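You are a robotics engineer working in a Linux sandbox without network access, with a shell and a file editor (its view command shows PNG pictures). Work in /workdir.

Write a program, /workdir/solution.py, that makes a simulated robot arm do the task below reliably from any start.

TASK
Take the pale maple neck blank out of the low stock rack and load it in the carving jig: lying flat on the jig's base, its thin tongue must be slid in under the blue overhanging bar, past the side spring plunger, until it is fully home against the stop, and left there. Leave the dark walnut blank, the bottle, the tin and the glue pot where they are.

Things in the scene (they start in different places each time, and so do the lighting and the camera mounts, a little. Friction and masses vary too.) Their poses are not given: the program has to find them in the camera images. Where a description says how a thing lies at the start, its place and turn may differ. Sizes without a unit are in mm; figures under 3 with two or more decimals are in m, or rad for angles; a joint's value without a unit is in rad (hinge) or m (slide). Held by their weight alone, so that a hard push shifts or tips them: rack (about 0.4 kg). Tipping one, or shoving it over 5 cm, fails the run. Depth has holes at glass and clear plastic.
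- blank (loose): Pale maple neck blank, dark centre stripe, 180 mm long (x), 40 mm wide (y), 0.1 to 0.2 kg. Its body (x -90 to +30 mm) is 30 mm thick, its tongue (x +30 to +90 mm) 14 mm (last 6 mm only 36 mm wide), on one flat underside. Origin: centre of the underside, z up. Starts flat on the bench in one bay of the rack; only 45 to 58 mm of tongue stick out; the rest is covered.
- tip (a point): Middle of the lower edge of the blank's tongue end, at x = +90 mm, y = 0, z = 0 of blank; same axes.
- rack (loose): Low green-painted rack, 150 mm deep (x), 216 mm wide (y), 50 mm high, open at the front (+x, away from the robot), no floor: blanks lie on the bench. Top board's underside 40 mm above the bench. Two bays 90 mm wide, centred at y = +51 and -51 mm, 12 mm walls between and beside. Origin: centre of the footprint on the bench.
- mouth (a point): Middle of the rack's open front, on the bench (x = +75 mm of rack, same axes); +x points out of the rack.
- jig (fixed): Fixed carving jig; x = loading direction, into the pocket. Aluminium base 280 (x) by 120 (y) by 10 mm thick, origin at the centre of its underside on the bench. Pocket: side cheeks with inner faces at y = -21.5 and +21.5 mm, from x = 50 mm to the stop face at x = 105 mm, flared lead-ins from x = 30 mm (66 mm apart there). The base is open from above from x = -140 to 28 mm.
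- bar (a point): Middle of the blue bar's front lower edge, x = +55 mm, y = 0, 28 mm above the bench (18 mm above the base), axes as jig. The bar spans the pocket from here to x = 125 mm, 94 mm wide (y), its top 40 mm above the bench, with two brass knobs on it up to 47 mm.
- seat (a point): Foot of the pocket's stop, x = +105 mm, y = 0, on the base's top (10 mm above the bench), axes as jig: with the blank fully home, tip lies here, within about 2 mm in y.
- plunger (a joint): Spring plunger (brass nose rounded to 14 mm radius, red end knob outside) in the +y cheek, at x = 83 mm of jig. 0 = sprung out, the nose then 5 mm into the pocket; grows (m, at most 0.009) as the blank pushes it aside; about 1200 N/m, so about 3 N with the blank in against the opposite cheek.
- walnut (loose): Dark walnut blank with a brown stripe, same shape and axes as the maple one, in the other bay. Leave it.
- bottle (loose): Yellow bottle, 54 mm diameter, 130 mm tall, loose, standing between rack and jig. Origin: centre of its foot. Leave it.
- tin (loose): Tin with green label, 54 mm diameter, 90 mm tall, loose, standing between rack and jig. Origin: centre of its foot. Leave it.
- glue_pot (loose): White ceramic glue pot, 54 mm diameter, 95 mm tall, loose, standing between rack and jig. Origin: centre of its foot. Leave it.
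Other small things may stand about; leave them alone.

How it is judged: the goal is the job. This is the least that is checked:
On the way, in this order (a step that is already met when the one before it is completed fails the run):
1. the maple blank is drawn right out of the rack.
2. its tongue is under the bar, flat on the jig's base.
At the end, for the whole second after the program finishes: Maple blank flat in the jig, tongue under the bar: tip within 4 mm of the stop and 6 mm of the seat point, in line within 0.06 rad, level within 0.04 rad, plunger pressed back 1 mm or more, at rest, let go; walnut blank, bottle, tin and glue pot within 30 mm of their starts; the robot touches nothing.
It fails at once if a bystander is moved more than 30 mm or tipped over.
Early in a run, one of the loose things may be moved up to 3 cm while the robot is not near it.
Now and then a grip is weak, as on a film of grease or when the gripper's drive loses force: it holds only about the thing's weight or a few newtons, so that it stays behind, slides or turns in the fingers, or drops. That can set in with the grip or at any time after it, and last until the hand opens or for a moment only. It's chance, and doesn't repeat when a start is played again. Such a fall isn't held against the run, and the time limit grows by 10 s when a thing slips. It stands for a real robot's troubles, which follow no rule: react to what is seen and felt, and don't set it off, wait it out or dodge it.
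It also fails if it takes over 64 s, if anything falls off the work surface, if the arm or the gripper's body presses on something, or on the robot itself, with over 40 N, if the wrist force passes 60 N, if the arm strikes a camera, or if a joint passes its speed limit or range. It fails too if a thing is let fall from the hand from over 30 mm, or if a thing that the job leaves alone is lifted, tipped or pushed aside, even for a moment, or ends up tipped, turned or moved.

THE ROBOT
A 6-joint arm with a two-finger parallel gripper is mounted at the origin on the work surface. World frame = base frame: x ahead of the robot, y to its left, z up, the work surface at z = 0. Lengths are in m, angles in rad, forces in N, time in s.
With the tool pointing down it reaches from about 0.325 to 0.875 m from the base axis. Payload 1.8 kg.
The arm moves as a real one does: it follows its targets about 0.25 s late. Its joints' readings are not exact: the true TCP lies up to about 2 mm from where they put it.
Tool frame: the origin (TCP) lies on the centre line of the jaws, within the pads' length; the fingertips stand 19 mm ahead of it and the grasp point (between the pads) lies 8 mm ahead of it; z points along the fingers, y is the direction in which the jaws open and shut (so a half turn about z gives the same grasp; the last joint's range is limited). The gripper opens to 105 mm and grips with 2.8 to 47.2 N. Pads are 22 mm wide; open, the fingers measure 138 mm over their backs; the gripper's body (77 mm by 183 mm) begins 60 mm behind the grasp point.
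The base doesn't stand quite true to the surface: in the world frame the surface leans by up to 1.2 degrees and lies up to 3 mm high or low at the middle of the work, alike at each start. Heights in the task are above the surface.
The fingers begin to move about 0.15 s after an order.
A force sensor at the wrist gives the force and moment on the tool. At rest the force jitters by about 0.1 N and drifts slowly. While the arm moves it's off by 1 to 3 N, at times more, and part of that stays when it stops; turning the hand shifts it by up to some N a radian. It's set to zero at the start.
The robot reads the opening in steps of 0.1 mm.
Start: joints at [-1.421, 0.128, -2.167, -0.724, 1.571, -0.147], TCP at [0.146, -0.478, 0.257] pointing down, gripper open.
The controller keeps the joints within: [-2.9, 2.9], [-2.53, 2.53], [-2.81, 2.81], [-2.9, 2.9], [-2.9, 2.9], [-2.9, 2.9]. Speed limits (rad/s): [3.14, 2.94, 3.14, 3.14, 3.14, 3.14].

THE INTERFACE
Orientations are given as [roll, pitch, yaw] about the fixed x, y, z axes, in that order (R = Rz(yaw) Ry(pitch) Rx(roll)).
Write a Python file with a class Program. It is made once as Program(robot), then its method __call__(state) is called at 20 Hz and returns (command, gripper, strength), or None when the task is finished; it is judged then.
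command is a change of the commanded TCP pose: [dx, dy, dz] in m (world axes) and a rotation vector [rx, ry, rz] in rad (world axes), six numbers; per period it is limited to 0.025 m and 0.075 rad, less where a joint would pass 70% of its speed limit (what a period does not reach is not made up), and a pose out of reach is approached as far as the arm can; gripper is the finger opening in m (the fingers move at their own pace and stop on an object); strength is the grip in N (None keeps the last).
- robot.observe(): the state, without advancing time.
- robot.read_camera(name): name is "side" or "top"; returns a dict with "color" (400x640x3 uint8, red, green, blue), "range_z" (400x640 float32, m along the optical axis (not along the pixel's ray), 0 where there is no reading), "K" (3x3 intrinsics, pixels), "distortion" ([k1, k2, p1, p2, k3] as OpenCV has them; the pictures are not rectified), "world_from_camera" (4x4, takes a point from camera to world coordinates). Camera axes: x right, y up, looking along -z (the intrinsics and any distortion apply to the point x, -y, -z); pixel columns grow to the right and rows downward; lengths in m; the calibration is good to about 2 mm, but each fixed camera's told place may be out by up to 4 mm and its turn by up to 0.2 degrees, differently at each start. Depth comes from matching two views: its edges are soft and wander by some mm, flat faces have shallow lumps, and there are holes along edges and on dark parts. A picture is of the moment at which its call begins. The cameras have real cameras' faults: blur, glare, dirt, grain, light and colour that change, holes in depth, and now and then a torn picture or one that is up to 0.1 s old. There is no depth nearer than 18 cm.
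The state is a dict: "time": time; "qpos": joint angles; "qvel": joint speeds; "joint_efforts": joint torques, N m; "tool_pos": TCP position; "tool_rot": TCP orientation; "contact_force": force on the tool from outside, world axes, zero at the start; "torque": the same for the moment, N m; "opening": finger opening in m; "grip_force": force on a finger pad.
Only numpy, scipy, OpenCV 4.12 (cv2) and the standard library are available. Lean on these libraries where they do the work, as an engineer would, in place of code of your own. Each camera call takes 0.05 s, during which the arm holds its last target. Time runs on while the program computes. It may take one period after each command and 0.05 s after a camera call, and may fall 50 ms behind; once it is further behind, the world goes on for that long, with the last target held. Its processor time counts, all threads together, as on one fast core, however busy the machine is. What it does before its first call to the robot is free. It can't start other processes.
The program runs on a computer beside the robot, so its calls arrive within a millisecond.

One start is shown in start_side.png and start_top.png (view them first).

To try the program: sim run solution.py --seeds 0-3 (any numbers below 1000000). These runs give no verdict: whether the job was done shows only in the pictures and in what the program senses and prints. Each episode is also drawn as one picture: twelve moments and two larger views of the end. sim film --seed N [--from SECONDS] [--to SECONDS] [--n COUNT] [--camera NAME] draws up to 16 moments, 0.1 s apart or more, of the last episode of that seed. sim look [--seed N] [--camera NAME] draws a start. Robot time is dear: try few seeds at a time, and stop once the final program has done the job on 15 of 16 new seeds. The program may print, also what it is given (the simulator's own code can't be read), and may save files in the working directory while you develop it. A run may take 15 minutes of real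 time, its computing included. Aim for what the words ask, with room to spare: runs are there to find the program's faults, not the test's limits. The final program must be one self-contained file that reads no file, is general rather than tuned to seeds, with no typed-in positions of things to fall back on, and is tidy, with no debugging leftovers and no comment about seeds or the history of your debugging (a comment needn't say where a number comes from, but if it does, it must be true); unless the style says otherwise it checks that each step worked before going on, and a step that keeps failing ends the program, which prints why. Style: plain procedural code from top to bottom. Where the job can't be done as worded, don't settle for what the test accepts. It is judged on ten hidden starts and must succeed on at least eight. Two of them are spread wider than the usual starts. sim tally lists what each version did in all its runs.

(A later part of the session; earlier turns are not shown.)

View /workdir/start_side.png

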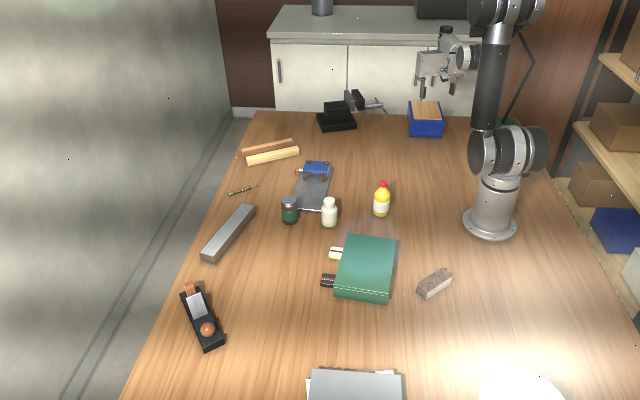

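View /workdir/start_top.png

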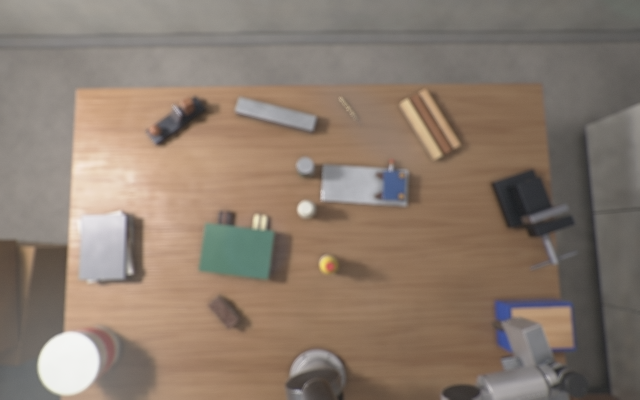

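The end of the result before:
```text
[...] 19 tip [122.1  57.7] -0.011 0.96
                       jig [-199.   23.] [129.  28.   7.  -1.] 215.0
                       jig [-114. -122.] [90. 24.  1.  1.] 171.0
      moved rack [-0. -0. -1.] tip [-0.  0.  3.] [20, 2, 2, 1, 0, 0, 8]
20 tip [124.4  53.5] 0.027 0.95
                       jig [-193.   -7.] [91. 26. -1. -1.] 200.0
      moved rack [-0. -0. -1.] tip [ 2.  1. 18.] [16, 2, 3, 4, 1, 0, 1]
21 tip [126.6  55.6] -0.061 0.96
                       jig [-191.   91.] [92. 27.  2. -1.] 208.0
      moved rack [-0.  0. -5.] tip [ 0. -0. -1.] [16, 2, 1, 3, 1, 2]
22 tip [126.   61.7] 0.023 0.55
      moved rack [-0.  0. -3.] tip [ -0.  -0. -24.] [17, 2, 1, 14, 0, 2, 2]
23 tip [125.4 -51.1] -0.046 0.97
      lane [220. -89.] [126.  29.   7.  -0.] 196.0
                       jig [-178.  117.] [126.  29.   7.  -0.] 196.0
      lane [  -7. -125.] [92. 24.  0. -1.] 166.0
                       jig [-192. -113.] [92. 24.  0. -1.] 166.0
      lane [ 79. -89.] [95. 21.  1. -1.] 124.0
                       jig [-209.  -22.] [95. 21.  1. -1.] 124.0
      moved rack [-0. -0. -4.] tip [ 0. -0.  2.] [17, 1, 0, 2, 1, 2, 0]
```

```bash
cd /workdir; cat > mot.py <<'E'

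TIP = 0.019
def hand_rotation(hand):
    return Rotation.from_euler("xyz", [np.pi, hand[4], hand[3]])

def tick(arm, hand=None):
    if hand is not None:
        arm.hand = np.array(hand, float)
    rotation = arm.camera.lean * hand_rotation(arm.hand)
    position = arm.camera.origin + arm.camera.lean.apply(arm.hand[:3] + [0, 0, arm.bench]) - rotation.apply([0, 0, TIP])
    command = np.r_[position - arm.position, (rotation * arm.rotation.inv()).as_rotvec()]
    arm.position, arm.rotation = position, rotation
    yield command, arm.opening, arm.strength
    arm.log.append(np.r_[arm.state['time'],arm.hand,fingertips(arm),force(arm),arm.state['torque'],arm.state['opening'],arm.state['grip_force']])

def fingertips(arm):
    tip = arm.state["tool_pos"] + Rotation.from_euler("xyz", arm.state["tool_rot"]).apply([0, 0, TIP])
    return arm.camera.lean.inv().apply(tip - arm.camera.origin) - [0, 0, arm.bench]

def force(arm):
    return np.array(arm.state["contact_force"])

def wait(arm, seconds):
    for _ in range(round(seconds * 20)):
        yield from tick(arm)

def move(arm, goal, speed=0.3, settle=0.4):
    start, goal = arm.hand, np.array(goal, float)
    d=np.linalg.norm(goal[:3] - start[:3])
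    seconds = max(d / speed, np.abs(goal[3:] - start[3:]).max() / 0.9, 1.8*np.sqrt(d))
    for u in np.linspace(0, 1, int(seconds * 20) + 2)[1:]:
        yield from tick(arm, start + (goal - start) * u * u * (3 - 2 * u))
    yield from wait(arm, settle)

def touch(arm, lowest, thr=3):
    rest = force(arm)[2]
    while arm.hand[2] > lowest:
        yield from tick(arm, arm.hand - [0, 0, 0.0005, 0, 0])
        if force(arm)[2] - rest > thr:
            return fingertips(arm)[2]

def start(robot):
    frames=[robot.read_camera('top') for _ in range(4)]
    cam=calibrate(frames); st=robot.observe()
    arm=SimpleNamespace(robot=robot,camera=cam,state=st,bench=0.,position=st['tool_pos'],rotation=Rotation.from_euler('xyz',st['tool_rot']),opening=.105,strength=20,log=[])
    arm.hand=np.r_[fingertips(arm),st['tool_rot'][2],0]
    return arm,make_view(cam,frames)

class Program:
    def __init__(s,robot): s.robot=robot; s.arm=None
    def __call__(s,st):
        if s.arm is None:
            s.arm,v=start(s.robot); s.g=job(s.arm,v)
        s.arm.state=st
        r=next(s.g,None)
        if r is None: np.save('data/log.npy',np.array(s.arm.log))
        return r
E
cat > j2.py <<'E'
def job(arm,v):
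    r=find_rack(v); b=find_tongue(v,r); tip=shifted(b,.09)
    tin=min(find_standing(v),key=lambda s:np.hypot(*(s[:2]-tip[:2])))
    yield from move(arm,[.4,0,.25,0,0],settle=0)
    g=shifted(np.r_[tip[:2],r[2]],-.022)
    arm.opening=0.0
    yield from move(arm,[*g[:2],.16,r[2]-np.pi/2,0])
    yield from move(arm,[*g[:2],.025,r[2]-np.pi/2,0],settle=.6)
    f0=force(arm)
    z=yield from touch(arm,0); print('tongue top',z,arm.state['time'])
    arm.bench+=z-.014; arm.hand[2]=.014-.0008
    yield from wait(arm,.3)
    d=turn(r[2])[:,0]
    for k in range(90):
        fz=force(arm)[2]-f0[2]
        yield from tick(arm,arm.hand+np.r_[d*.0015*min(1,k/8),np.clip((fz-8)*1e-5,-.0002,.0002),0,0])
    yield from wait(arm,.4)
    print('drag end',arm.state['time'])
    yield from move(arm,arm.hand+[0,0,.17,0,0])
    yield from move(arm,[.3,.17,.25,0,0])
    v2=make_view(arm.camera,[arm.robot.read_camera('top') for _ in range(3)])
    cv2.imwrite('pics/a.png',cv2.resize(v2.color[110:330,150:490,::-1],None,fx=3,fy=3))
    g=shifted(np.r_[tin[:2],r[2]],-0.0,-.085)
    yield from move(arm,[*g[:2],.16,r[2],0])
    yield from move(arm,[*g[:2],.045,r[2],0],settle=.6)
    z=yield from touch(arm,0.001,1.5); print('wing on tin: tips at',z,arm.state['time'],arm.state['torque'])
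    yield from move(arm,arm.hand+[0,0,.1,0,0])
E
cat per.py j2.py mot.py > e2.py; sim run e2.py --seeds 3
cat > pl.py <<'E'
import numpy as np,sys
np.set_printoptions(precision=1,suppress=True,linewidth=200)
L=np.load(sys.argv[4] if len(sys.argv)>4 else 'data/log.npy'); a,b,s=float(sys.argv[1]),float(sys.argv[2]),int(sys.argv[3])
for r in L[(L[:,0]>=a)&(L[:,0]<=b)][::s]:
    c,sn=np.cos(r[4]),np.sin(r[4]); R=np.array([[c,sn,0],[-sn,c,0],[0,0,1]])
    print('%.2f'%r[0],'tip',R@r[6:9]*1000,'cmd-',R@(r[1:4]-r[6:9])*1000,'F',R@r[9:12],'M',R@r[12:15]*100,'op %.1f g %.1f'%(r[15]*1000,r[16]))
E
python3 pl.py 6 14 2
```

View /workdir/pics/a.png

```text
seed 3: ran (25.5 s)
  peaks (forces smoothed over 0.04 s; joint_speed as a share of its limit): {'wrist_N': 10.99, 'joint_speed': 0.48}
  printed:
    [ WARN:0@15.941] global loadsave.cpp:1063 imwrite_ Unsupported depth image for selected encoder is fallbacked to CV_8U.
    tongue top 0.010674720831632376 7.25
    drag end 12.45
    wing on tin: tips at None 23.2 [0.01261085 0.00577235 0.0029649 ]
seed 3 drawn, picture: /workdir/pics/film_26_3.png
1 run
6.00 tip [-119.8  506.4   23.2] cmd- [-0.6  0.1 -3.2] F [ 0.3 -0.2 -0.3] M [-1.4 -0.4 -0.6] op 0.5 g 0.0
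6.10 tip [-119.8  506.2   22.1] cmd- [-0.6  0.2 -3.1] F [ 0.3  0.2 -0.1] M [-0.7 -0.2  0.1] op 0.5 g 0.0
6.20 tip [-119.8  506.    21. ] cmd- [-0.7  0.4 -3. ] F [0.4 0.1 0.1] M [ 0.3 -0.3  0.5] op 0.5 g 0.0
6.30 tip [-119.8  505.8   20. ] cmd- [-0.7  0.6 -3. ] F [0.3 0.1 0.1] M [ 0.4 -0.5  0.3] op 0.5 g 0.0
6.40 tip [-119.7  505.7   18.9] cmd- [-0.7  0.8 -2.9] F [-0.   0.4 -0.3] M [-0.7 -0.5 -0.2] op 0.5 g 0.0
6.50 tip [-119.7  505.5   17.8] cmd- [-0.7  1.  -2.8] F [0.2 0.  0. ] M [-0.2 -0.3  0.2] op 0.5 g 0.0
6.60 tip [-119.7  505.2   16.7] cmd- [-0.7  1.2 -2.7] F [0.2 0.2 0.4] M [-0.7 -0.9  0.2] op 0.5 g 0.0
6.70 tip [-119.7  505.1   15.7] cmd- [-0.8  1.4 -2.7] F [ 0. -0.  0.] M [-0.5 -0.5  0.4] op 0.5 g 0.0
6.80 tip [-119.6  504.8   14.5] cmd- [-0.8  1.6 -2.5] F [ 0.4  0.2 -0.2] M [-0.8 -0.7 -0.4] op 0.5 g 0.0
6.90 tip [-119.6  504.6   13.5] cmd- [-0.8  1.8 -2.5] F [ 0.3  0.1 -0.4] M [-0.1 -0.7 -0.2] op 0.5 g 0.0
7.00 tip [-119.6  504.8   12.5] cmd- [-0.9  1.7 -2.5] F [ 0.4  0.2 -0.1] M [-1.4 -1.5 -0. ] op 0.5 g 0.0
7.10 tip [-119.7  505.7   11.9] cmd- [-0.7  0.7 -2.9] F [ 0.2  0.3 -0.1] M [-0.3 -0.2  0.1] op 0.5 g 0.0
7.20 tip [-119.7  506.1   11.1] cmd- [-0.7  0.3 -3.1] F [ 0.4  0.1 -0.2] M [-0.4 -1.4  0.3] op 0.5 g 0.0
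7.30 tip [-119.8  506.8   14. ] cmd- [-0.7 -0.4 -0.8] F [ 0.6 -1.2  5. ] M [-26.    0.3   1.1] op 0.5 g 2.6
7.40 tip [-119.8  507.5   14. ] cmd- [-0.6 -1.1 -0.8] F [ 0.6 -2.1  9.1] M [-48.4  -0.5   1.9] op 0.5 g 4.7
7.50 tip [-119.8  507.5   14. ] cmd- [-0.6 -1.1 -0.8] F [ 0.6 -2.   8.7] M [-45.5  -0.9   2. ] op 0.5 g 4.5
7.60 tip [-119.8  507.5   14. ] cmd- [-0.6 -1.1 -0.8] F [ 0.6 -2.   8.8] M [-45.6  -0.5   1.8] op 0.5 g 4.5
7.70 tip [-119.8  507.5   14. ] cmd- [-0.6 -0.5 -0.7] F [ 0.6 -2.   8.7] M [-44.6  -0.4   2. ] op 0.5 g 4.5
7.80 tip [-119.8  507.5   14. ] cmd- [-0.6  0.8 -0.7] F [ 0.7 -2.   8.7] M [-45.1   0.2   1.6] op 0.5 g 4.5
7.90 tip [-119.8  507.9   14. ] cmd- [-0.6  2.5 -0.8] F [ 0.6 -1.1  1.9] M [-18.2  -1.    0.8] op 0.5 g 0.9
8.00 tip [-120.   509.3   14.5] cmd- [-0.5  3.9 -1.3] F [ 0.3 -0.2 -0.1] M [-1.8  0.  -0.1] op 0.5 g 0.0
8.10 tip [-120.1  510.5   14.1] cmd- [-0.3  5.7 -1.1] F [ 0.4 -0.5  1.1] M [-13.4  -0.5   0.4] op 0.5 g 0.6
8.20 tip [-120.3  512.8   14.1] cmd- [-0.2  6.4 -1.3] F [ 0.7 -0.4 -0.4] M [-0.9 -0.8 -0.4] op 0.5 g 0.0
8.30 tip [-120.5  515.7   14.5] cmd- [ 0.1  6.5 -1.8] F [ 0.2 -0.4  0.3] M [-0.8 -0.5  0.3] op 0.5 g 0.0
8.40 tip [-120.8  518.7   15. ] cmd- [ 0.4  6.5 -2.5] F [ 1.  -0.2  0. ] M [-1.6 -0.5  0.8] op 0.5 g 0.0
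8.50 tip [-121.1  521.8   15.1] cmd- [ 0.7  6.4 -2.8] F [ 0.4  0.1 -0. ] M [-1.1 -0.8  1. ] op 0.5 g 0.0
8.60 tip [-121.3  524.3   14.3] cmd- [ 0.8  6.9 -2.1] F [ 0.2  0.1 -0.1] M [-0.8 -0.8  0.3] op 0.5 g 0.0
8.70 tip [-121.6  527.3   14. ] cmd- [ 1.1  6.9 -1.9] F [ 0.2 -0.9  3.7] M [-24.8   0.5   0.7] op 0.5 g 1.9
8.80 tip [-121.9  530.4   13.9] cmd- [ 1.4  6.8 -1.9] F [ 0.4 -1.8  5.9] M [-37.6  -1.3   0.9] op 0.5 g 3.1
8.90 tip [-122.1  533.5   14. ] cmd- [ 1.7  6.7 -2. ] F [ 0.8 -1.4  6. ] M [-40.   -0.6   1.2] op 0.5 g 3.3
9.00 tip [-122.4  536.5   14. ] cmd- [ 1.9  6.7 -2. ] F [ 0.8 -1.2  6.5] M [-41.7  -1.9   2. ] op 0.5 g 3.4
9.10 tip [-122.6  539.5   14. ] cmd- [ 2.2  6.7 -2. ] F [ 0.3 -1.2  6.7] M [-42.6  -1.4   0.5] op 0.5 g 3.5
9.20 tip [-122.9  542.4   14. ] cmd- [ 2.5  6.8 -2. ] F [ 0.5 -1.7  7. ] M [-43.   -2.4   0.9] op 0.5 g 3.6
9.30 tip [-123.2  545.4   14. ] cmd- [ 2.7  6.8 -2. ] F [ 0.8 -1.9  7.4] M [-44.4  -2.    1. ] op 0.5 g 3.7
9.40 tip [-123.4  548.3   14. ] cmd- [ 3.   6.9 -2. ] F [ 0.6 -2.   7.3] M [-43.6  -2.    1.5] op 0.5 g 3.7
9.50 tip [-123.7  551.3   14. ] cmd- [ 3.2  6.9 -2.1] F [ 1.  -1.4  7.7] M [-43.7  -1.5   1.8] op 0.5 g 3.7
9.60 tip [-123.9  554.2   13.9] cmd- [ 3.5  7.  -2. ] F [ 0.6 -1.9  7.5] M [-43.7  -1.7   0.5] op 0.5 g 3.7
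9.70 tip [-124.2  557.2   13.9] cmd- [ 3.8  7.  -2. ] F [ 0.7 -1.9  7.2] M [-44.3  -1.8   1.1] op 0.5 g 3.7
9.80 tip [-124.5  560.1   13.9] cmd- [ 4.   7.  -2.1] F [ 0.3 -1.9  7.3] M [-43.6  -2.2   0.9] op 0.5 g 3.7
9.90 tip [-124.7  563.1   13.9] cmd- [ 4.2  7.1 -2.1] F [ 0.3 -1.8  7.5] M [-44.8   3.2   1.3] op 0.5 g 3.7
10.00 tip [-124.2  566.2   13.9] cmd- [ 3.8  7.  -2.1] F [ 0.4 -1.8  6.7] M [-43.3   1.6   0.4] op 0.5 g 3.6
10.10 tip [-124.   569.3   14. ] cmd- [ 3.6  6.9 -2.1] F [ 0.1 -1.6  6.9] M [-43.4   0.7   0.7] op 0.5 g 3.6
10.20 tip [-124.   572.2   13.9] cmd- [ 3.6  7.  -2.1] F [ 0.4 -1.9  7.2] M [-43.   -0.6   0.6] op 0.5 g 3.6
10.30 tip [-124.1  575.2   13.9] cmd- [ 3.6  6.9 -2.1] F [ 0.9 -1.9  7.4] M [-43.5  -0.9   0.9] op 0.5 g 3.6
10.40 tip [-124.1  578.2   13.9] cmd- [ 3.6  7.  -2.1] F [ 0.2 -1.8  6.7] M [-43.8  -0.1   1.4] op 0.5 g 3.7
10.50 tip [-124.1  581.3   13.9] cmd- [ 3.7  6.9 -2.1] F [ 0.4 -2.3  7.5] M [-43.9  -0.2   1.2] op 0.5 g 3.7
10.60 tip [-124.1  584.3   13.9] cmd- [ 3.7  6.9 -2.1] F [ 0.5 -1.8  7.1] M [-43.6  -0.7   0.4] op 0.5 g 3.7
10.70 tip [-124.1  587.3   14. ] cmd- [ 3.7  6.9 -2.2] F [ 0.5 -1.5  6.9] M [-43.9  -1.2   0.4] op 0.5 g 3.7
10.80 tip [-124.2  590.3   13.9] cmd- [ 3.7  6.9 -2.2] F [ 0.2 -2.   7.1] M [-44.   -0.5   0.8] op 0.5 g 3.7
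10.90 tip [-124.2  593.3   14. ] cmd- [ 3.7  6.9 -2.2] F [ 0.6 -2.   7. ] M [-43.4  -0.6   0.6] op 0.5 g 3.7
11.00 tip [-124.2  596.3   13.9] cmd- [ 3.8  6.9 -2.2] F [ 0.5 -1.3  7. ] M [-44.   -0.2   0.6] op 0.5 g 3.7
11.10 tip [-124.2  599.3   13.9] cmd- [ 3.8  6.9 -2.2] F [ 0.3 -1.6  7.1] M [-44.1   0.1   1. ] op 0.5 g 3.7
11.20 tip [-124.3  602.3   14. ] cmd- [ 3.8  6.9 -2.3] F [-0.1 -1.6  7.3] M [-44.   -0.4   0.4] op 0.5 g 3.7
11.30 tip [-124.2  605.3   13.9] cmd- [ 3.8  6.9 -2.2] F [ 0.5 -1.9  6.6] M [-44.2  -0.3   0.5] op 0.5 g 3.7
11.40 tip [-124.3  608.3   13.9] cmd- [ 3.8  6.9 -2.2] F [ 0.2 -1.8  6.7] M [-44.5   0.    1.2] op 0.5 g 3.7
11.50 tip [-124.3  611.3   13.9] cmd- [ 3.8  6.9 -2.3] F [ 0.3 -1.9  7. ] M [-44.8   0.2   0.2] op 0.5 g 3.7
11.60 tip [-124.3  614.3   13.9] cmd- [ 3.9  6.9 -2.3] F [ 0.5 -1.8  7.1] M [-44.1  -0.6   0.2] op 0.5 g 3.7
11.70 tip [-124.3  617.3   13.9] cmd- [ 3.9  6.9 -2.3] F [ 0.4 -1.8  7.3] M [-44.9  -0.1   0.4] op 0.5 g 3.7
11.80 tip [-124.4  620.3   13.9] cmd- [ 3.9  6.9 -2.3] F [ 0.3 -2.2  6.9] M [-44.5   0.2   1.4] op 0.5 g 3.7
11.90 tip [-124.4  623.3   13.9] cmd- [ 3.9  6.9 -2.3] F [ 0.3 -1.4  7.4] M [-44.7   0.3   0.4] op 0.5 g 3.7
12.00 tip [-124.4  626.3   13.9] cmd- [ 4.   6.9 -2.3] F [ 0.1 -1.6  7. ] M [-43.6   0.7   1.2] op 0.5 g 3.7
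12.10 tip [-124.5  629.3   13.9] cmd- [ 4.   5.4 -2.3] F [ 0.6 -1.9  7.4] M [-44.1  -0.7   0.8] op 0.5 g 3.7
12.20 tip [-124.5  632.1   13.9] cmd- [ 4.   2.6 -2.3] F [ 0.5 -1.9  7.5] M [-44.6   0.1   0.5] op 0.5 g 3.8
12.30 tip [-124.5  633.9   13.9] cmd- [ 4.   0.8 -2.3] F [ 0.4 -2.   8. ] M [-46.   -0.4   1.1] op 0.5 g 4.0
12.40 tip [-124.5  634.6   13.9] cmd- [ 4.   0.1 -2.3] F [ 0.4 -1.7  7.7] M [-45.5  -0.4   0.7] op 0.5 g 3.9
12.50 tip [-124.5  634.9   13.9] cmd- [ 4.  -0.2 -0.1] F [ 0.5 -1.7  7.4] M [-44.9   0.1   1.1] op 0.5 g 3.8
12.60 tip [-124.5  635.    13.9] cmd- [ 4.  -0.3 15.4] F [ 0.3 -1.2  8.9] M [-35.6   2.8   1.5] op 0.5 g 4.5
12.70 tip [-124.3  634.2   13.9] cmd- [ 3.9  0.5 41.8] F [-0.2  1.7  4.3] M [20.6  0.4 -0.7] op 0.5 g 2.4
12.80 tip [-123.9  632.2   20.7] cmd- [ 3.4  2.5 67.4] F [ 0.7 -0.1 -1.7] M [-2.2 -0.7 -0.1] op 0.5 g 0.0
12.90 tip [-123.8  633.8   42.3] cmd- [ 3.4  0.9 79.5] F [-0.3  1.5 -1.2] M [ 1.4 -0.5  0. ] op 0.5 g 0.0
13.00 tip [-123.8  633.8   70.8] cmd- [ 3.3  0.9 81. ] F [-0.1  0.5 -0.5] M [ 2.7 -0.8  0.1] op 0.5 g 0.0
13.10 tip [-123.8  632.9  101.2] cmd- [ 3.3  1.8 72.1] F [ 0.8 -0.2 -0.7] M [-1.5 -0.3  0.5] op 0.5 g 0.0
13.20 tip [-123.9  634.   131.7] cmd- [ 3.4  0.7 49.9] F [-0.1 -0.5 -0.1] M [ 1.4 -0.2  0.9] op 0.5 g 0.0
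13.30 tip [-124.   634.5  155.8] cmd- [ 3.5  0.2 25.8] F [ 1.6 -1.   0.4] M [ 0.2 -0.2  0.2] op 0.5 g 0.0
13.40 tip [-123.9  634.4  169.4] cmd- [ 3.5  0.3 12.2] F [ 0.6 -0.3  1. ] M [-0.3  0.8 -0. ] op 0.5 g 0.0
13.50 tip [-123.   633.8  174.5] cmd- [2.5 0.9 7.1] F [-0.3  0.5 -0.2] M [-0.6 -0.1  0.3] op 0.5 g 0.0
13.60 tip [-121.7  633.6  176.7] cmd- [1.2 1.  4.9] F [ 0.5  0.1 -1.1] M [ 0.2 -0.4  0.2] op 0.5 g 0.0
13.70 tip [-111.6  635.6  178.6] cmd- [-0.3 -2.3  3.6] F [ 0.3  0.  -0.3] M [ 1.1 -0.3  0.7] op 0.5 g 0.0
13.80 tip [-85.2 639.9 180.6] cmd- [ -2.8 -11.1   3.3] F [ 0.7 -0.3 -0.1] M [-0.4 -0.5  0.8] op 0.5 g 0.0
13.90 tip [-44.2 643.8 184.5] cmd- [ -7.5 -23.8   2.1] F [0.5 1.  0.2] M [ 6.8 -0.7 -0.5] op 0.5 g 0.0
14.00 tip [  8.7 636.6 184.6] cmd- [-14.9 -31.3   5.6] F [-0.4 -0.3 -0.3] M [ 0.3 -1.  -0. ] op 0.5 g 0.0
```

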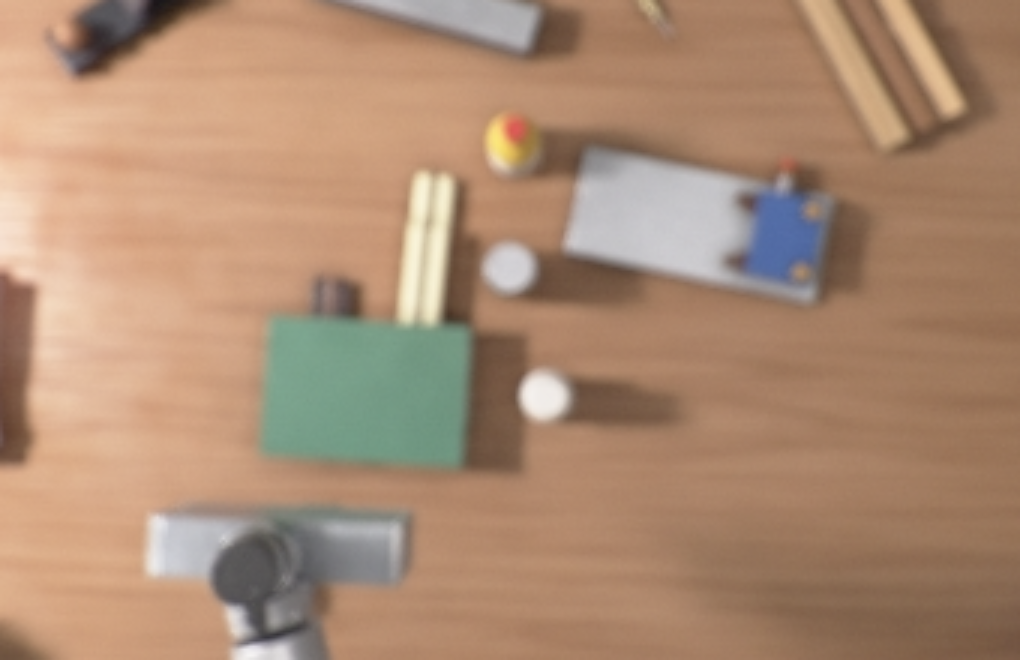

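```bash
cd /workdir; python3 pl.py 22 23.6 3; cat > j3.py <<'E'
def job(arm,v):
    r=find_rack(v)
    S=[s for s in find_standing(v) if .3<s[0]<.85 and abs(s[1])<.2]
    bot=max(S,key=lambda s:s[2]); print(S)
    yield from move(arm,[.4,0,.25,0,0],settle=0)
    for dx,dy,op in ((0,.08,0.),):
        arm.opening=op
        g=shifted(np.r_[bot[:2],0],dx,dy)
        yield from move(arm,[*g[:2],.16,0,0])
        yield from move(arm,[*g[:2],.07,0,0],settle=.6)
        z=yield from touch(arm,0.015,1.5); print('wing on bottle: tips at',z,arm.state['time'],arm.state['torque'])
        yield from move(arm,arm.hand+[0,0,.02,0,0])
    g=shifted(np.r_[bot[:2],0],0,.15)
    yield from move(arm,[*g[:2],.02,0,0],settle=.6)
    z=yield from touch(arm,-0.015,1.5); print('bench: tips at',z,arm.state['time'],arm.state['torque'])
    yield from move(arm,arm.hand+[0,0,.02,0,0])
E
cat per.py j3.py mot.py > e3.py; sim run e3.py --seeds 3
```

```text
22.00 tip [535.  -52.1  16.3] cmd- [-0.2  0.3 -3.3] F [-1.   0.3 -0.3] M [0.8 1.7 0. ] op 0.5 g 0.0
22.15 tip [534.9 -52.3  14.8] cmd- [-0.1  0.5 -3.3] F [-1.  -0.1 -0.2] M [ 1.   1.4 -0.4] op 0.5 g 0.0
22.30 tip [534.9 -52.3  13.3] cmd- [-0.1  0.5 -3.3] F [-1.3  0.2  0. ] M [1.3 0.7 0.7] op 0.5 g 0.0
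22.45 tip [534.9 -52.3  11.8] cmd- [-0.1  0.5 -3.3] F [-1.3  0.1  0.2] M [1.2 1.1 0.1] op 0.5 g 0.0
22.60 tip [534.9 -52.3  10.3] cmd- [-0.2  0.5 -3.3] F [-1.   0.   0.2] M [ 0.7  1.2 -0.3] op 0.5 g 0.0
22.75 tip [534.9 -52.4   8.8] cmd- [-0.1  0.6 -3.3] F [-0.7  0.3  0. ] M [ 0.6  0.8 -0.2] op 0.5 g 0.0
22.90 tip [534.9 -52.3   7.3] cmd- [-0.1  0.5 -3.3] F [-1.1  0.3 -0. ] M [ 1.   1.2 -0.5] op 0.5 g 0.0
23.05 tip [534.9 -52.4   5.8] cmd- [-0.1  0.6 -3.3] F [-0.9  0.1 -0.1] M [ 0.8  0.9 -0.2] op 0.5 g 0.0
23.20 tip [534.9 -52.4   4.3] cmd- [-0.1  0.6 -3.3] F [-0.8  0.2 -0. ] M [1.2 0.6 0.3] op 0.5 g 0.0
23.35 tip [535.6 -52.5   3.7] cmd- [-0.8  0.7 12.9] F [-1.9  0.3  5.9] M [57.5  5.7  9.8] op 0.5 g 0.0
23.50 tip [535.  -52.4   6.1] cmd- [-0.2  0.6 44.9] F [-1.  0. -2.] M [ 2.5  3.5 -0.9] op 0.5 g 0.0
seed 3: ran (14.45 s)
  peaks (forces smoothed over 0.04 s; joint_speed as a share of its limit): {'wrist_N': 35.76, 'joint_speed': 0.38}
  printed:
    [array([6.68926299e-01, 9.46687348e-03, 1.28158092e-01, 2.85028778e-02,
           2.70676613e-03, 7.53386877e-04, 2.06000000e+02]), array([5.35645723e-01, 1.32324845e-02, 9.23931599e-02, 2.55472008e-02,
           8.12709332e-04, 9.38118435e-04, 1.91000000e+02]), array([ 4.05121624e-01, -2.83208787e-02,  9.54105854e-02,  2.10155044e-02,
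           -1.50233507e-04, -8.10645521e-04,  1.36000000e+02])]
    wing on bottle: tips at 0.039710458815544435 7.9 [-0.25183754  0.05042538 -0.03833802]
    bench: tips at -0.003279645107585893 12.45 [-0.31195659  2.71610968  0.17821686]
seed 3 drawn, picture: /workdir/pics/film_27_3.png
1 run
```

```bash
cd /workdir; cat > solution.py <<'E'
"""Draw the maple blank out of the rack and load it in the carving jig.

Each round looks at the bench with the top camera and does what the blank's place calls for:
drag it out of the rack under the closed fingertips, carry it to the jig, or slide it home.

Everything is worked out in the bench frame (z = 0 on the leaning work surface), in m, rad and N.
  pose   [x, y, yaw]
  hand   [x, y, z, yaw, pitch] of the point midway between the fingertips
  blank  [x, y, z, yaw, pitch] of its origin
  thing  [x, y, yaw, half length, half width, corner radius, height], an upright obstacle
  grasp  [x, z, pitch, half turn] of the hand relative to the blank
"""
from itertools import product
from types import SimpleNamespace

import cv2
import numpy as np
from scipy.optimize import least_squares
from scipy.spatial.transform import Rotation
from scipy.special import expit

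cv2.setNumThreads(1)

# The things, each in its own frame.
TAIL, BALANCE, STEP, TIP = -0.090, -0.013, 0.030, 0.090
BODY_TOP, TONGUE_TOP, BLANK_WIDTH = 0.030, 0.014, 0.040
MOUTH, RACK_HALF_WIDTH, RACK_TOP, BAY = 0.075, 0.108, 0.050, 0.051
BASE_TOP, BAR_TOP, BAR_FRONT, SEAT = 0.010, 0.040, 0.055, 0.105
JAR_RADIUS, JAR_HEIGHTS = 0.027, np.array([0.095, 0.130])

# The hand.
FINGERTIP = 0.019       # ahead of the TCP
WING_HEIGHT = 0.086     # underside of the gripper's body above the fingertips
BRACKET_HEIGHT = 0.071  # finger carriages, and the bracket on the body's -x side
WRIST_RANGE = 2.6       # greatest turn of the hand from the arm's own direction

# The way of working.
PERIOD = 0.05
TRAVEL_HEIGHT = 0.19
APPROACH_OPENING, RELEASE_OPENING = 0.064, 0.054
CARRY_GRIP, SLIDE_GRIP = 40.0, 18.0
TOUCH_FORCE, DRAG_FORCE, SEAT_FORCE = 2.5, 9.0, 13.0
SET_DOWN_TIP = 0.035    # where along the jig the tip is put down
SEAT_SIDE = -0.0007     # the plunger holds the blank a little to this side of the pocket
AMPLE_GAP, LEAST_GAP = 0.018, 0.002
MAX_TRIES = 4


class Failure(Exception):
    """The job cannot go on."""


class Setback(Exception):
    """A step went wrong; look again and retry."""


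# ---------------------------------------------------------------- geometry

def turn(angle):
    c, s = np.cos(angle), np.sin(angle)
    return np.array([[c, -s], [s, c]])


def wrap(angle):
    return (angle + np.pi) % (2 * np.pi) - np.pi


def to_local(pose, xy):
    return (xy - pose[:2]) @ turn(pose[2])


def shifted(pose, x, y=0.0, angle=0.0):
    return np.r_[pose[:2] + turn(pose[2]) @ [x, y], pose[2] + angle]


def pose_of(body):
    return body[[0, 1, 3]]


def body_at(pose, z, pitch=0.0):
    return np.r_[pose[:2], z, pose[2], pitch]


def at_height(body, z):
    return np.r_[body[:2], z, body[3:]]


def tip_in(pose, blank):
    """Pose of the blank's tip relative to another pose."""
    return np.r_[to_local(pose, shifted(pose_of(blank), TIP)[:2]), wrap(blank[3] - pose[2])]


def box(pose, x0, x1, y0, y1, height):
    return np.r_[shifted(pose, (x0 + x1) / 2, (y0 + y1) / 2), (x1 - x0) / 2, (y1 - y0) / 2, 0, height]


def side_gap(thing, xy):
    """Signed distance from points to a thing's footprint."""
    out = abs(to_local(thing, xy)) - thing[3:5]
    u, v = out[..., 0], out[..., 1]
    return np.hypot(np.maximum(u, 0), np.maximum(v, 0)) + np.minimum(np.maximum(u, v), 0) - thing[5]


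def placed(shape, bodies):
    """The points of a shape at each of several [x, y, z, yaw, pitch]."""
    bodies = np.atleast_2d(bodies)
    matrices = Rotation.from_euler("ZY", bodies[:, 3:5]).as_matrix()
    return shape @ matrices.transpose(0, 2, 1) + bodies[:, None, :3]


def clearance(shape, bodies, things):
    """Least gap between a shape and the things. Heights are better known, so they count double."""
    points = placed(shape, bodies).reshape(-1, 3)
    middle = points[:, :2].mean(0)
    spread = np.linalg.norm(points[:, :2] - middle, axis=1).max()
    gaps = [np.maximum(side_gap(thing, points[:, :2]), 2 * (points[:, 2] - thing[6])).min()
            for thing in things if side_gap(thing, middle) < spread + AMPLE_GAP]
    return min(gaps + [AMPLE_GAP])


def slab(x0, x1, y0, y1, z):
    xs, ys = (np.linspace(a, b, int((b - a) / 0.023) + 2) for a, b in ((x0, x1), (y0, y1)))
    return np.array(list(product(xs, ys, [z])))


def hand_shape(opening):
    inner, outer = opening / 2, opening / 2 + 0.0165
    finger = np.vstack([slab(-0.011, 0.011, inner, outer, z) for z in (0, 0.015, 0.035)]
                       + [slab(-0.012, 0.012, inner, outer + 0.02, BRACKET_HEIGHT)])
    wings = [slab(-0.022, 0.022, -0.0915, 0.0915, z) for z in (WING_HEIGHT, WING_HEIGHT + 0.035)]
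    return np.vstack([finger, finger * [1, -1, 1], slab(-0.055, -0.022, -0.025, 0.025, BRACKET_HEIGHT), *wings])


BLANK_SHAPE = slab(TAIL, TIP, -BLANK_WIDTH / 2, BLANK_WIDTH / 2, 0)
CLOSED_HAND, HOLDING_HAND, OPEN_HAND = (hand_shape(width) for width in (0, RELEASE_OPENING, APPROACH_OPENING))


# ---------------------------------------------------------------- seeing

def take_pictures(robot):
    """Top camera pictures, merged against grain and torn frames."""
    frames = [robot.read_camera("top") for _ in range(3)]
    a, b, c = (frame["color"] for frame in frames)
    depths = np.array([frame["range_z"] for frame in frames])
    return dict(frames[0], color=np.maximum(np.minimum(a, b), np.minimum(np.maximum(a, b), c)),
                range_z=depths.sum(0) / np.maximum((depths > 0).sum(0), 1).astype(np.float32))


def in_work_area(points):
    reach = np.hypot(points[..., 0], points[..., 1])
    return (reach > 0.22) & (reach < 0.95) & (points[..., 0] > 0.15)


def calibrate(picture):
    """Fit the work surface, and express the camera's rays in the bench frame."""
    depth, mount = picture["range_z"], picture["world_from_camera"]
    pixels = np.dstack(np.indices(depth.shape, np.float32)[::-1])
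    flat = cv2.undistortPoints(pixels.reshape(-1, 1, 2), picture["K"], np.array(picture["distortion"]))
    rays = np.dstack([flat.reshape(pixels.shape) * [1, -1], -np.ones(depth.shape)]) @ mount[:3, :3].T
    points = mount[:3, 3] + rays * depth[..., None]
    level = in_work_area(points) & (abs(points[..., 2]) < 0.025)
    points = points[level][::5]
    design, keep = np.c_[points[:, :2], np.ones(len(points))], np.ones(len(points), bool)
    for _ in range(6):
        plane = np.linalg.lstsq(design[keep], points[keep, 2], rcond=None)[0]
        error = points[:, 2] - design @ plane
        keep = abs(error) < 2.2 * error[keep].std()
    lean, origin = Rotation.from_rotvec([plane[1], -plane[0], 0]), np.array([0, 0, plane[2]])
    left, top, width, height = cv2.boundingRect(level.astype(np.uint8))
    crop = np.s_[top:top + height, left:left + width]
    return SimpleNamespace(lean=lean, origin=origin, crop=crop, rays=rays[crop] @ lean.as_matrix(),
                           eye=lean.inv().apply(mount[:3, 3] - origin))


def grown(mask, pixels):
    return cv2.dilate(mask.astype(np.uint8), np.ones((2 * pixels + 1,) * 2, np.uint8)) > 0


def make_view(camera, picture, ceiling=0.16, rim=5):
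    """Place, height and colour of each pixel. What is above the ceiling is taken for the arm."""
    depth, color = picture["range_z"][camera.crop], picture["color"][camera.crop].astype(np.float32)
    points = camera.eye + camera.rays * depth[..., None]
    valid = (depth > 0) & in_work_area(points) & ~grown((depth > 0) & (points[..., 2] > ceiling), rim)
    return SimpleNamespace(camera=camera, valid=valid, xy=points[..., :2], height=points[..., 2] * valid,
                           light=(color / 255) ** 2.2, tint=(color + 8) / (color + 8).sum(2, keepdims=True))


def on_level(view, height, mask=np.s_[:]):
    """Where the pixels' rays meet a level plane."""
    eye, rays = view.camera.eye, view.camera.rays[mask]
    return eye[:2] + rays[..., :2] * ((height - eye[2]) / rays[..., 2:])


def pixels_in(view, pose, x0, x1, y0, y1, height):
    local = to_local(pose, on_level(view, height))
    u, v = local[..., 0], local[..., 1]
    return view.valid & (u > x0) & (u < x1) & (v > y0) & (v < y1)


def blobs(mask, least):
    """The connected parts of a mask, largest first."""
    _, labels, stats, _ = cv2.connectedComponentsWithStats(mask.astype(np.uint8))
    areas = stats[:, cv2.CC_STAT_AREA]
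    return [labels == k for k in np.argsort(-areas) if k and areas[k] >= least]


def rectangle(xy):
    """Pose (along the long side), length and width of the rectangle around some points."""
    centre, (a, b), degrees = cv2.minAreaRect(np.float32(xy))
    return np.r_[centre, np.radians(degrees) + (np.pi / 2 if b > a else 0)], max(a, b), min(a, b)


def fit_faces(view, guess, faces, mask, shades, doubt=(0.01, 0.01, 0.1)):
    """Refine a pose by matching blurred level faces (x0, x1, y0, y1, height; lowest first) to the picture.

    The faces' shades and the blur are found along with it. Height takes part with a small
    weight, so that it decides where the colours are washed out. doubt is how far off the guess may be.
    """
    levels = {face[4]: on_level(view, face[4], mask) for face in faces}
    slope = 10 * to_local(guess, levels[faces[0][4]])
    seen = np.c_[shades[mask], view.height[mask]]

    def misfit(p):
        pose, blur = shifted(guess, *(p[:3] * doubt)), 0.004 * np.exp(0.3 * p[3])
        bare, columns = np.ones(len(seen)), []
        for x0, x1, y0, y1, height in reversed(faces):
            u, v = to_local(pose, levels[height]).T
            cover = ((expit((u - x0) / blur) - expit((u - x1) / blur))
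                     * (expit((v - y0) / blur) - expit((v - y1) / blur)))
            columns.append(bare * cover)
            bare = bare * (1 - cover)
        design = np.column_stack(columns + [bare, bare[:, None] * slope])
        paint = np.linalg.solve(design.T @ design + 1e-3 * np.eye(design.shape[1]), design.T @ seen)
        return design @ paint - seen

    noise = 1.5 * np.median(abs(misfit(np.zeros(4))), axis=0) + np.r_[np.full(shades.shape[2], 0.003), 0.004]
    fit = least_squares(lambda p: np.r_[(misfit(p) / noise).ravel(), 1.5 * p], np.zeros(4),
                        loss="soft_l1", max_nfev=12, ftol=1e-4)
    return shifted(guess, *(fit.x[:3] * doubt))


def find_rack(view):
    """The rack's pose, or None if it is not in full view."""
    tint = cv2.blur(view.tint, (3, 3))
    for blob in blobs((tint[..., 1] > tint[..., 0]) & (abs(view.height - RACK_TOP) < 0.012), 1200):
        pose, length, width = rectangle(view.xy[blob])
        if abs(length - 2 * RACK_HALF_WIDTH) < 0.03 and abs(width - 2 * MOUTH) < 0.03:
            outward = np.arctan2(pose[1], pose[0])
            pose[2] = min(wrap(pose[2] + np.array([np.pi, -np.pi]) / 2), key=lambda yaw: abs(wrap(yaw - outward)))
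            top = (-MOUTH, MOUTH, -RACK_HALF_WIDTH, RACK_HALF_WIDTH, RACK_TOP)
            mask = pixels_in(view, pose, -0.095, 0.095, -0.128, 0.128, RACK_TOP) & (view.height < 0.065)
            return fit_faces(view, pose, [top], mask, view.tint)
    return None


def find_jig(view):
    """The jig's pose, from the blue bar and the base that reaches out in front of it."""
    faces = [(-0.14, 0.14, -0.06, 0.06, BASE_TOP), (0.03, 0.06, 0.024, 0.04, 0.025),
             (0.03, 0.06, -0.04, -0.024, 0.025), (BAR_FRONT, 0.125, -0.047, 0.047, BAR_TOP)]
    tint = cv2.blur(view.tint, (3, 3))
    for blob in blobs((tint[..., 2] > tint[..., 0] + 0.04) & (abs(view.height - BAR_TOP) < 0.012), 200):
        bar, length, width = rectangle(view.xy[blob])
        if abs(length - 0.094) > 0.025 or abs(width - 0.07) > 0.025:
            continue
        near = pixels_in(view, bar, -0.25, 0.25, -0.25, 0.25, BASE_TOP)
        xy, is_base = view.xy[near][::3], abs(view.height[near][::3] - BASE_TOP - 0.001) < 0.006

        def base_share(pose):
            inside = side_gap(box(pose, -0.14, 0.02, -0.06, 0.06, 0), xy) < 0
            return is_base[inside].sum() / (inside.sum() + 1)

        pose = max((shifted(np.r_[bar[:2], yaw], -0.09) for yaw in np.arange(-np.pi, np.pi, 0.04)), key=base_share)
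        if base_share(pose) > 0.6:
            for _ in range(2):
                mask = pixels_in(view, pose, -0.158, 0.158, -0.078, 0.078, BASE_TOP) & ~grown(view.height > 0.06, 3)
                pose = fit_faces(view, pose, faces, mask, view.tint)
            return pose
    raise Failure("the jig is not to be seen")


def find_jars(view):
    """Bottle, tin and glue pot, as cylinders."""
    jars = []
    for blob in blobs(view.height > 0.07, 50):
        top = np.percentile(view.height[blob], 95)
        _, length, width = rectangle(view.xy[blob])
        if length < 0.075 and width > 0.025 and 0.08 < top < 0.14:
            centre = on_level(view, top, blob & (view.height > top - 0.015)).mean(0)
            jars.append(np.r_[centre, 0, 0, 0, JAR_RADIUS, JAR_HEIGHTS[abs(JAR_HEIGHTS - top).argmin()]])
    return jars


def standing_out(view, things, rise=0.008):
    """Pixels that are higher than the bench and the given things account for."""
    mask = view.height > rise
    xy, height = view.xy[mask], view.height[mask]
    accounted = np.zeros(len(xy), bool)
    for thing in things:
        accounted |= (side_gap(thing, xy) < 0.011) & (height < thing[6] + rise)
    mask[mask] = ~accounted
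    return mask


def find_walnut(view, scene):
    """The darker tongue, as an obstacle."""
    bays = {y: pixels_in(view, scene.rack, MOUTH + 0.01, MOUTH + 0.04, y - 0.02, y + 0.02, TONGUE_TOP)
            for y in (BAY, -BAY)}
    if scene.walnut_bay is None:
        scene.walnut_bay = min(bays, key=lambda y: view.light[bays[y]].mean())
    y = scene.walnut_bay
    mask = pixels_in(view, scene.rack, MOUTH + 0.015, MOUTH + 0.095, y - 0.045, y + 0.045, TONGUE_TOP)
    parts = blobs(mask & (abs(view.height - TONGUE_TOP) < 0.006), 30)
    if not parts:
        return box(scene.rack, MOUTH, MOUTH + 0.06, y - 0.03, y + 0.03, TONGUE_TOP)
    local = to_local(scene.rack, view.xy[parts[0]])
    return box(scene.rack, MOUTH, local[:, 0].max(), local[:, 1].min(), local[:, 1].max(), TONGUE_TOP)


def find_clutter(view, things):
    """Boxes around whatever else lies on the bench."""
    clutter = []
    for blob in blobs(standing_out(view, things), 25):
        pose, length, width = rectangle(view.xy[blob])
        clutter.append(np.r_[pose, length / 2, width / 2, 0, np.percentile(view.height[blob], 98) + 0.003])
    return clutter


def measure_blank(view, pose, hidden):
    """Height of the underside, pitch and misfit of a blank supposed to lie at a pose."""
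    mask = pixels_in(view, pose, TAIL - 0.02, TIP + 0.02, -0.04, 0.04, np.median(view.height[~hidden])) & ~hidden
    u, v = to_local(pose, view.xy[mask]).T
    inner = (abs(v) < 0.012) & (u > TAIL + 0.008) & (u < TIP - 0.008) & (abs(u - STEP) > 0.008)
    u, under = u[inner], view.height[mask][inner] - np.where(u[inner] < STEP, BODY_TOP, TONGUE_TOP)
    if len(u) < 20:
        return 0.0, 0.0, np.inf
    slope, z = np.polyfit(u, under, 1) if np.ptp(u) > 0.08 else (0.0, under.mean())
    return z, -np.arctan(slope), np.sqrt(np.mean((under - z - slope * u) ** 2))
E
echo
```

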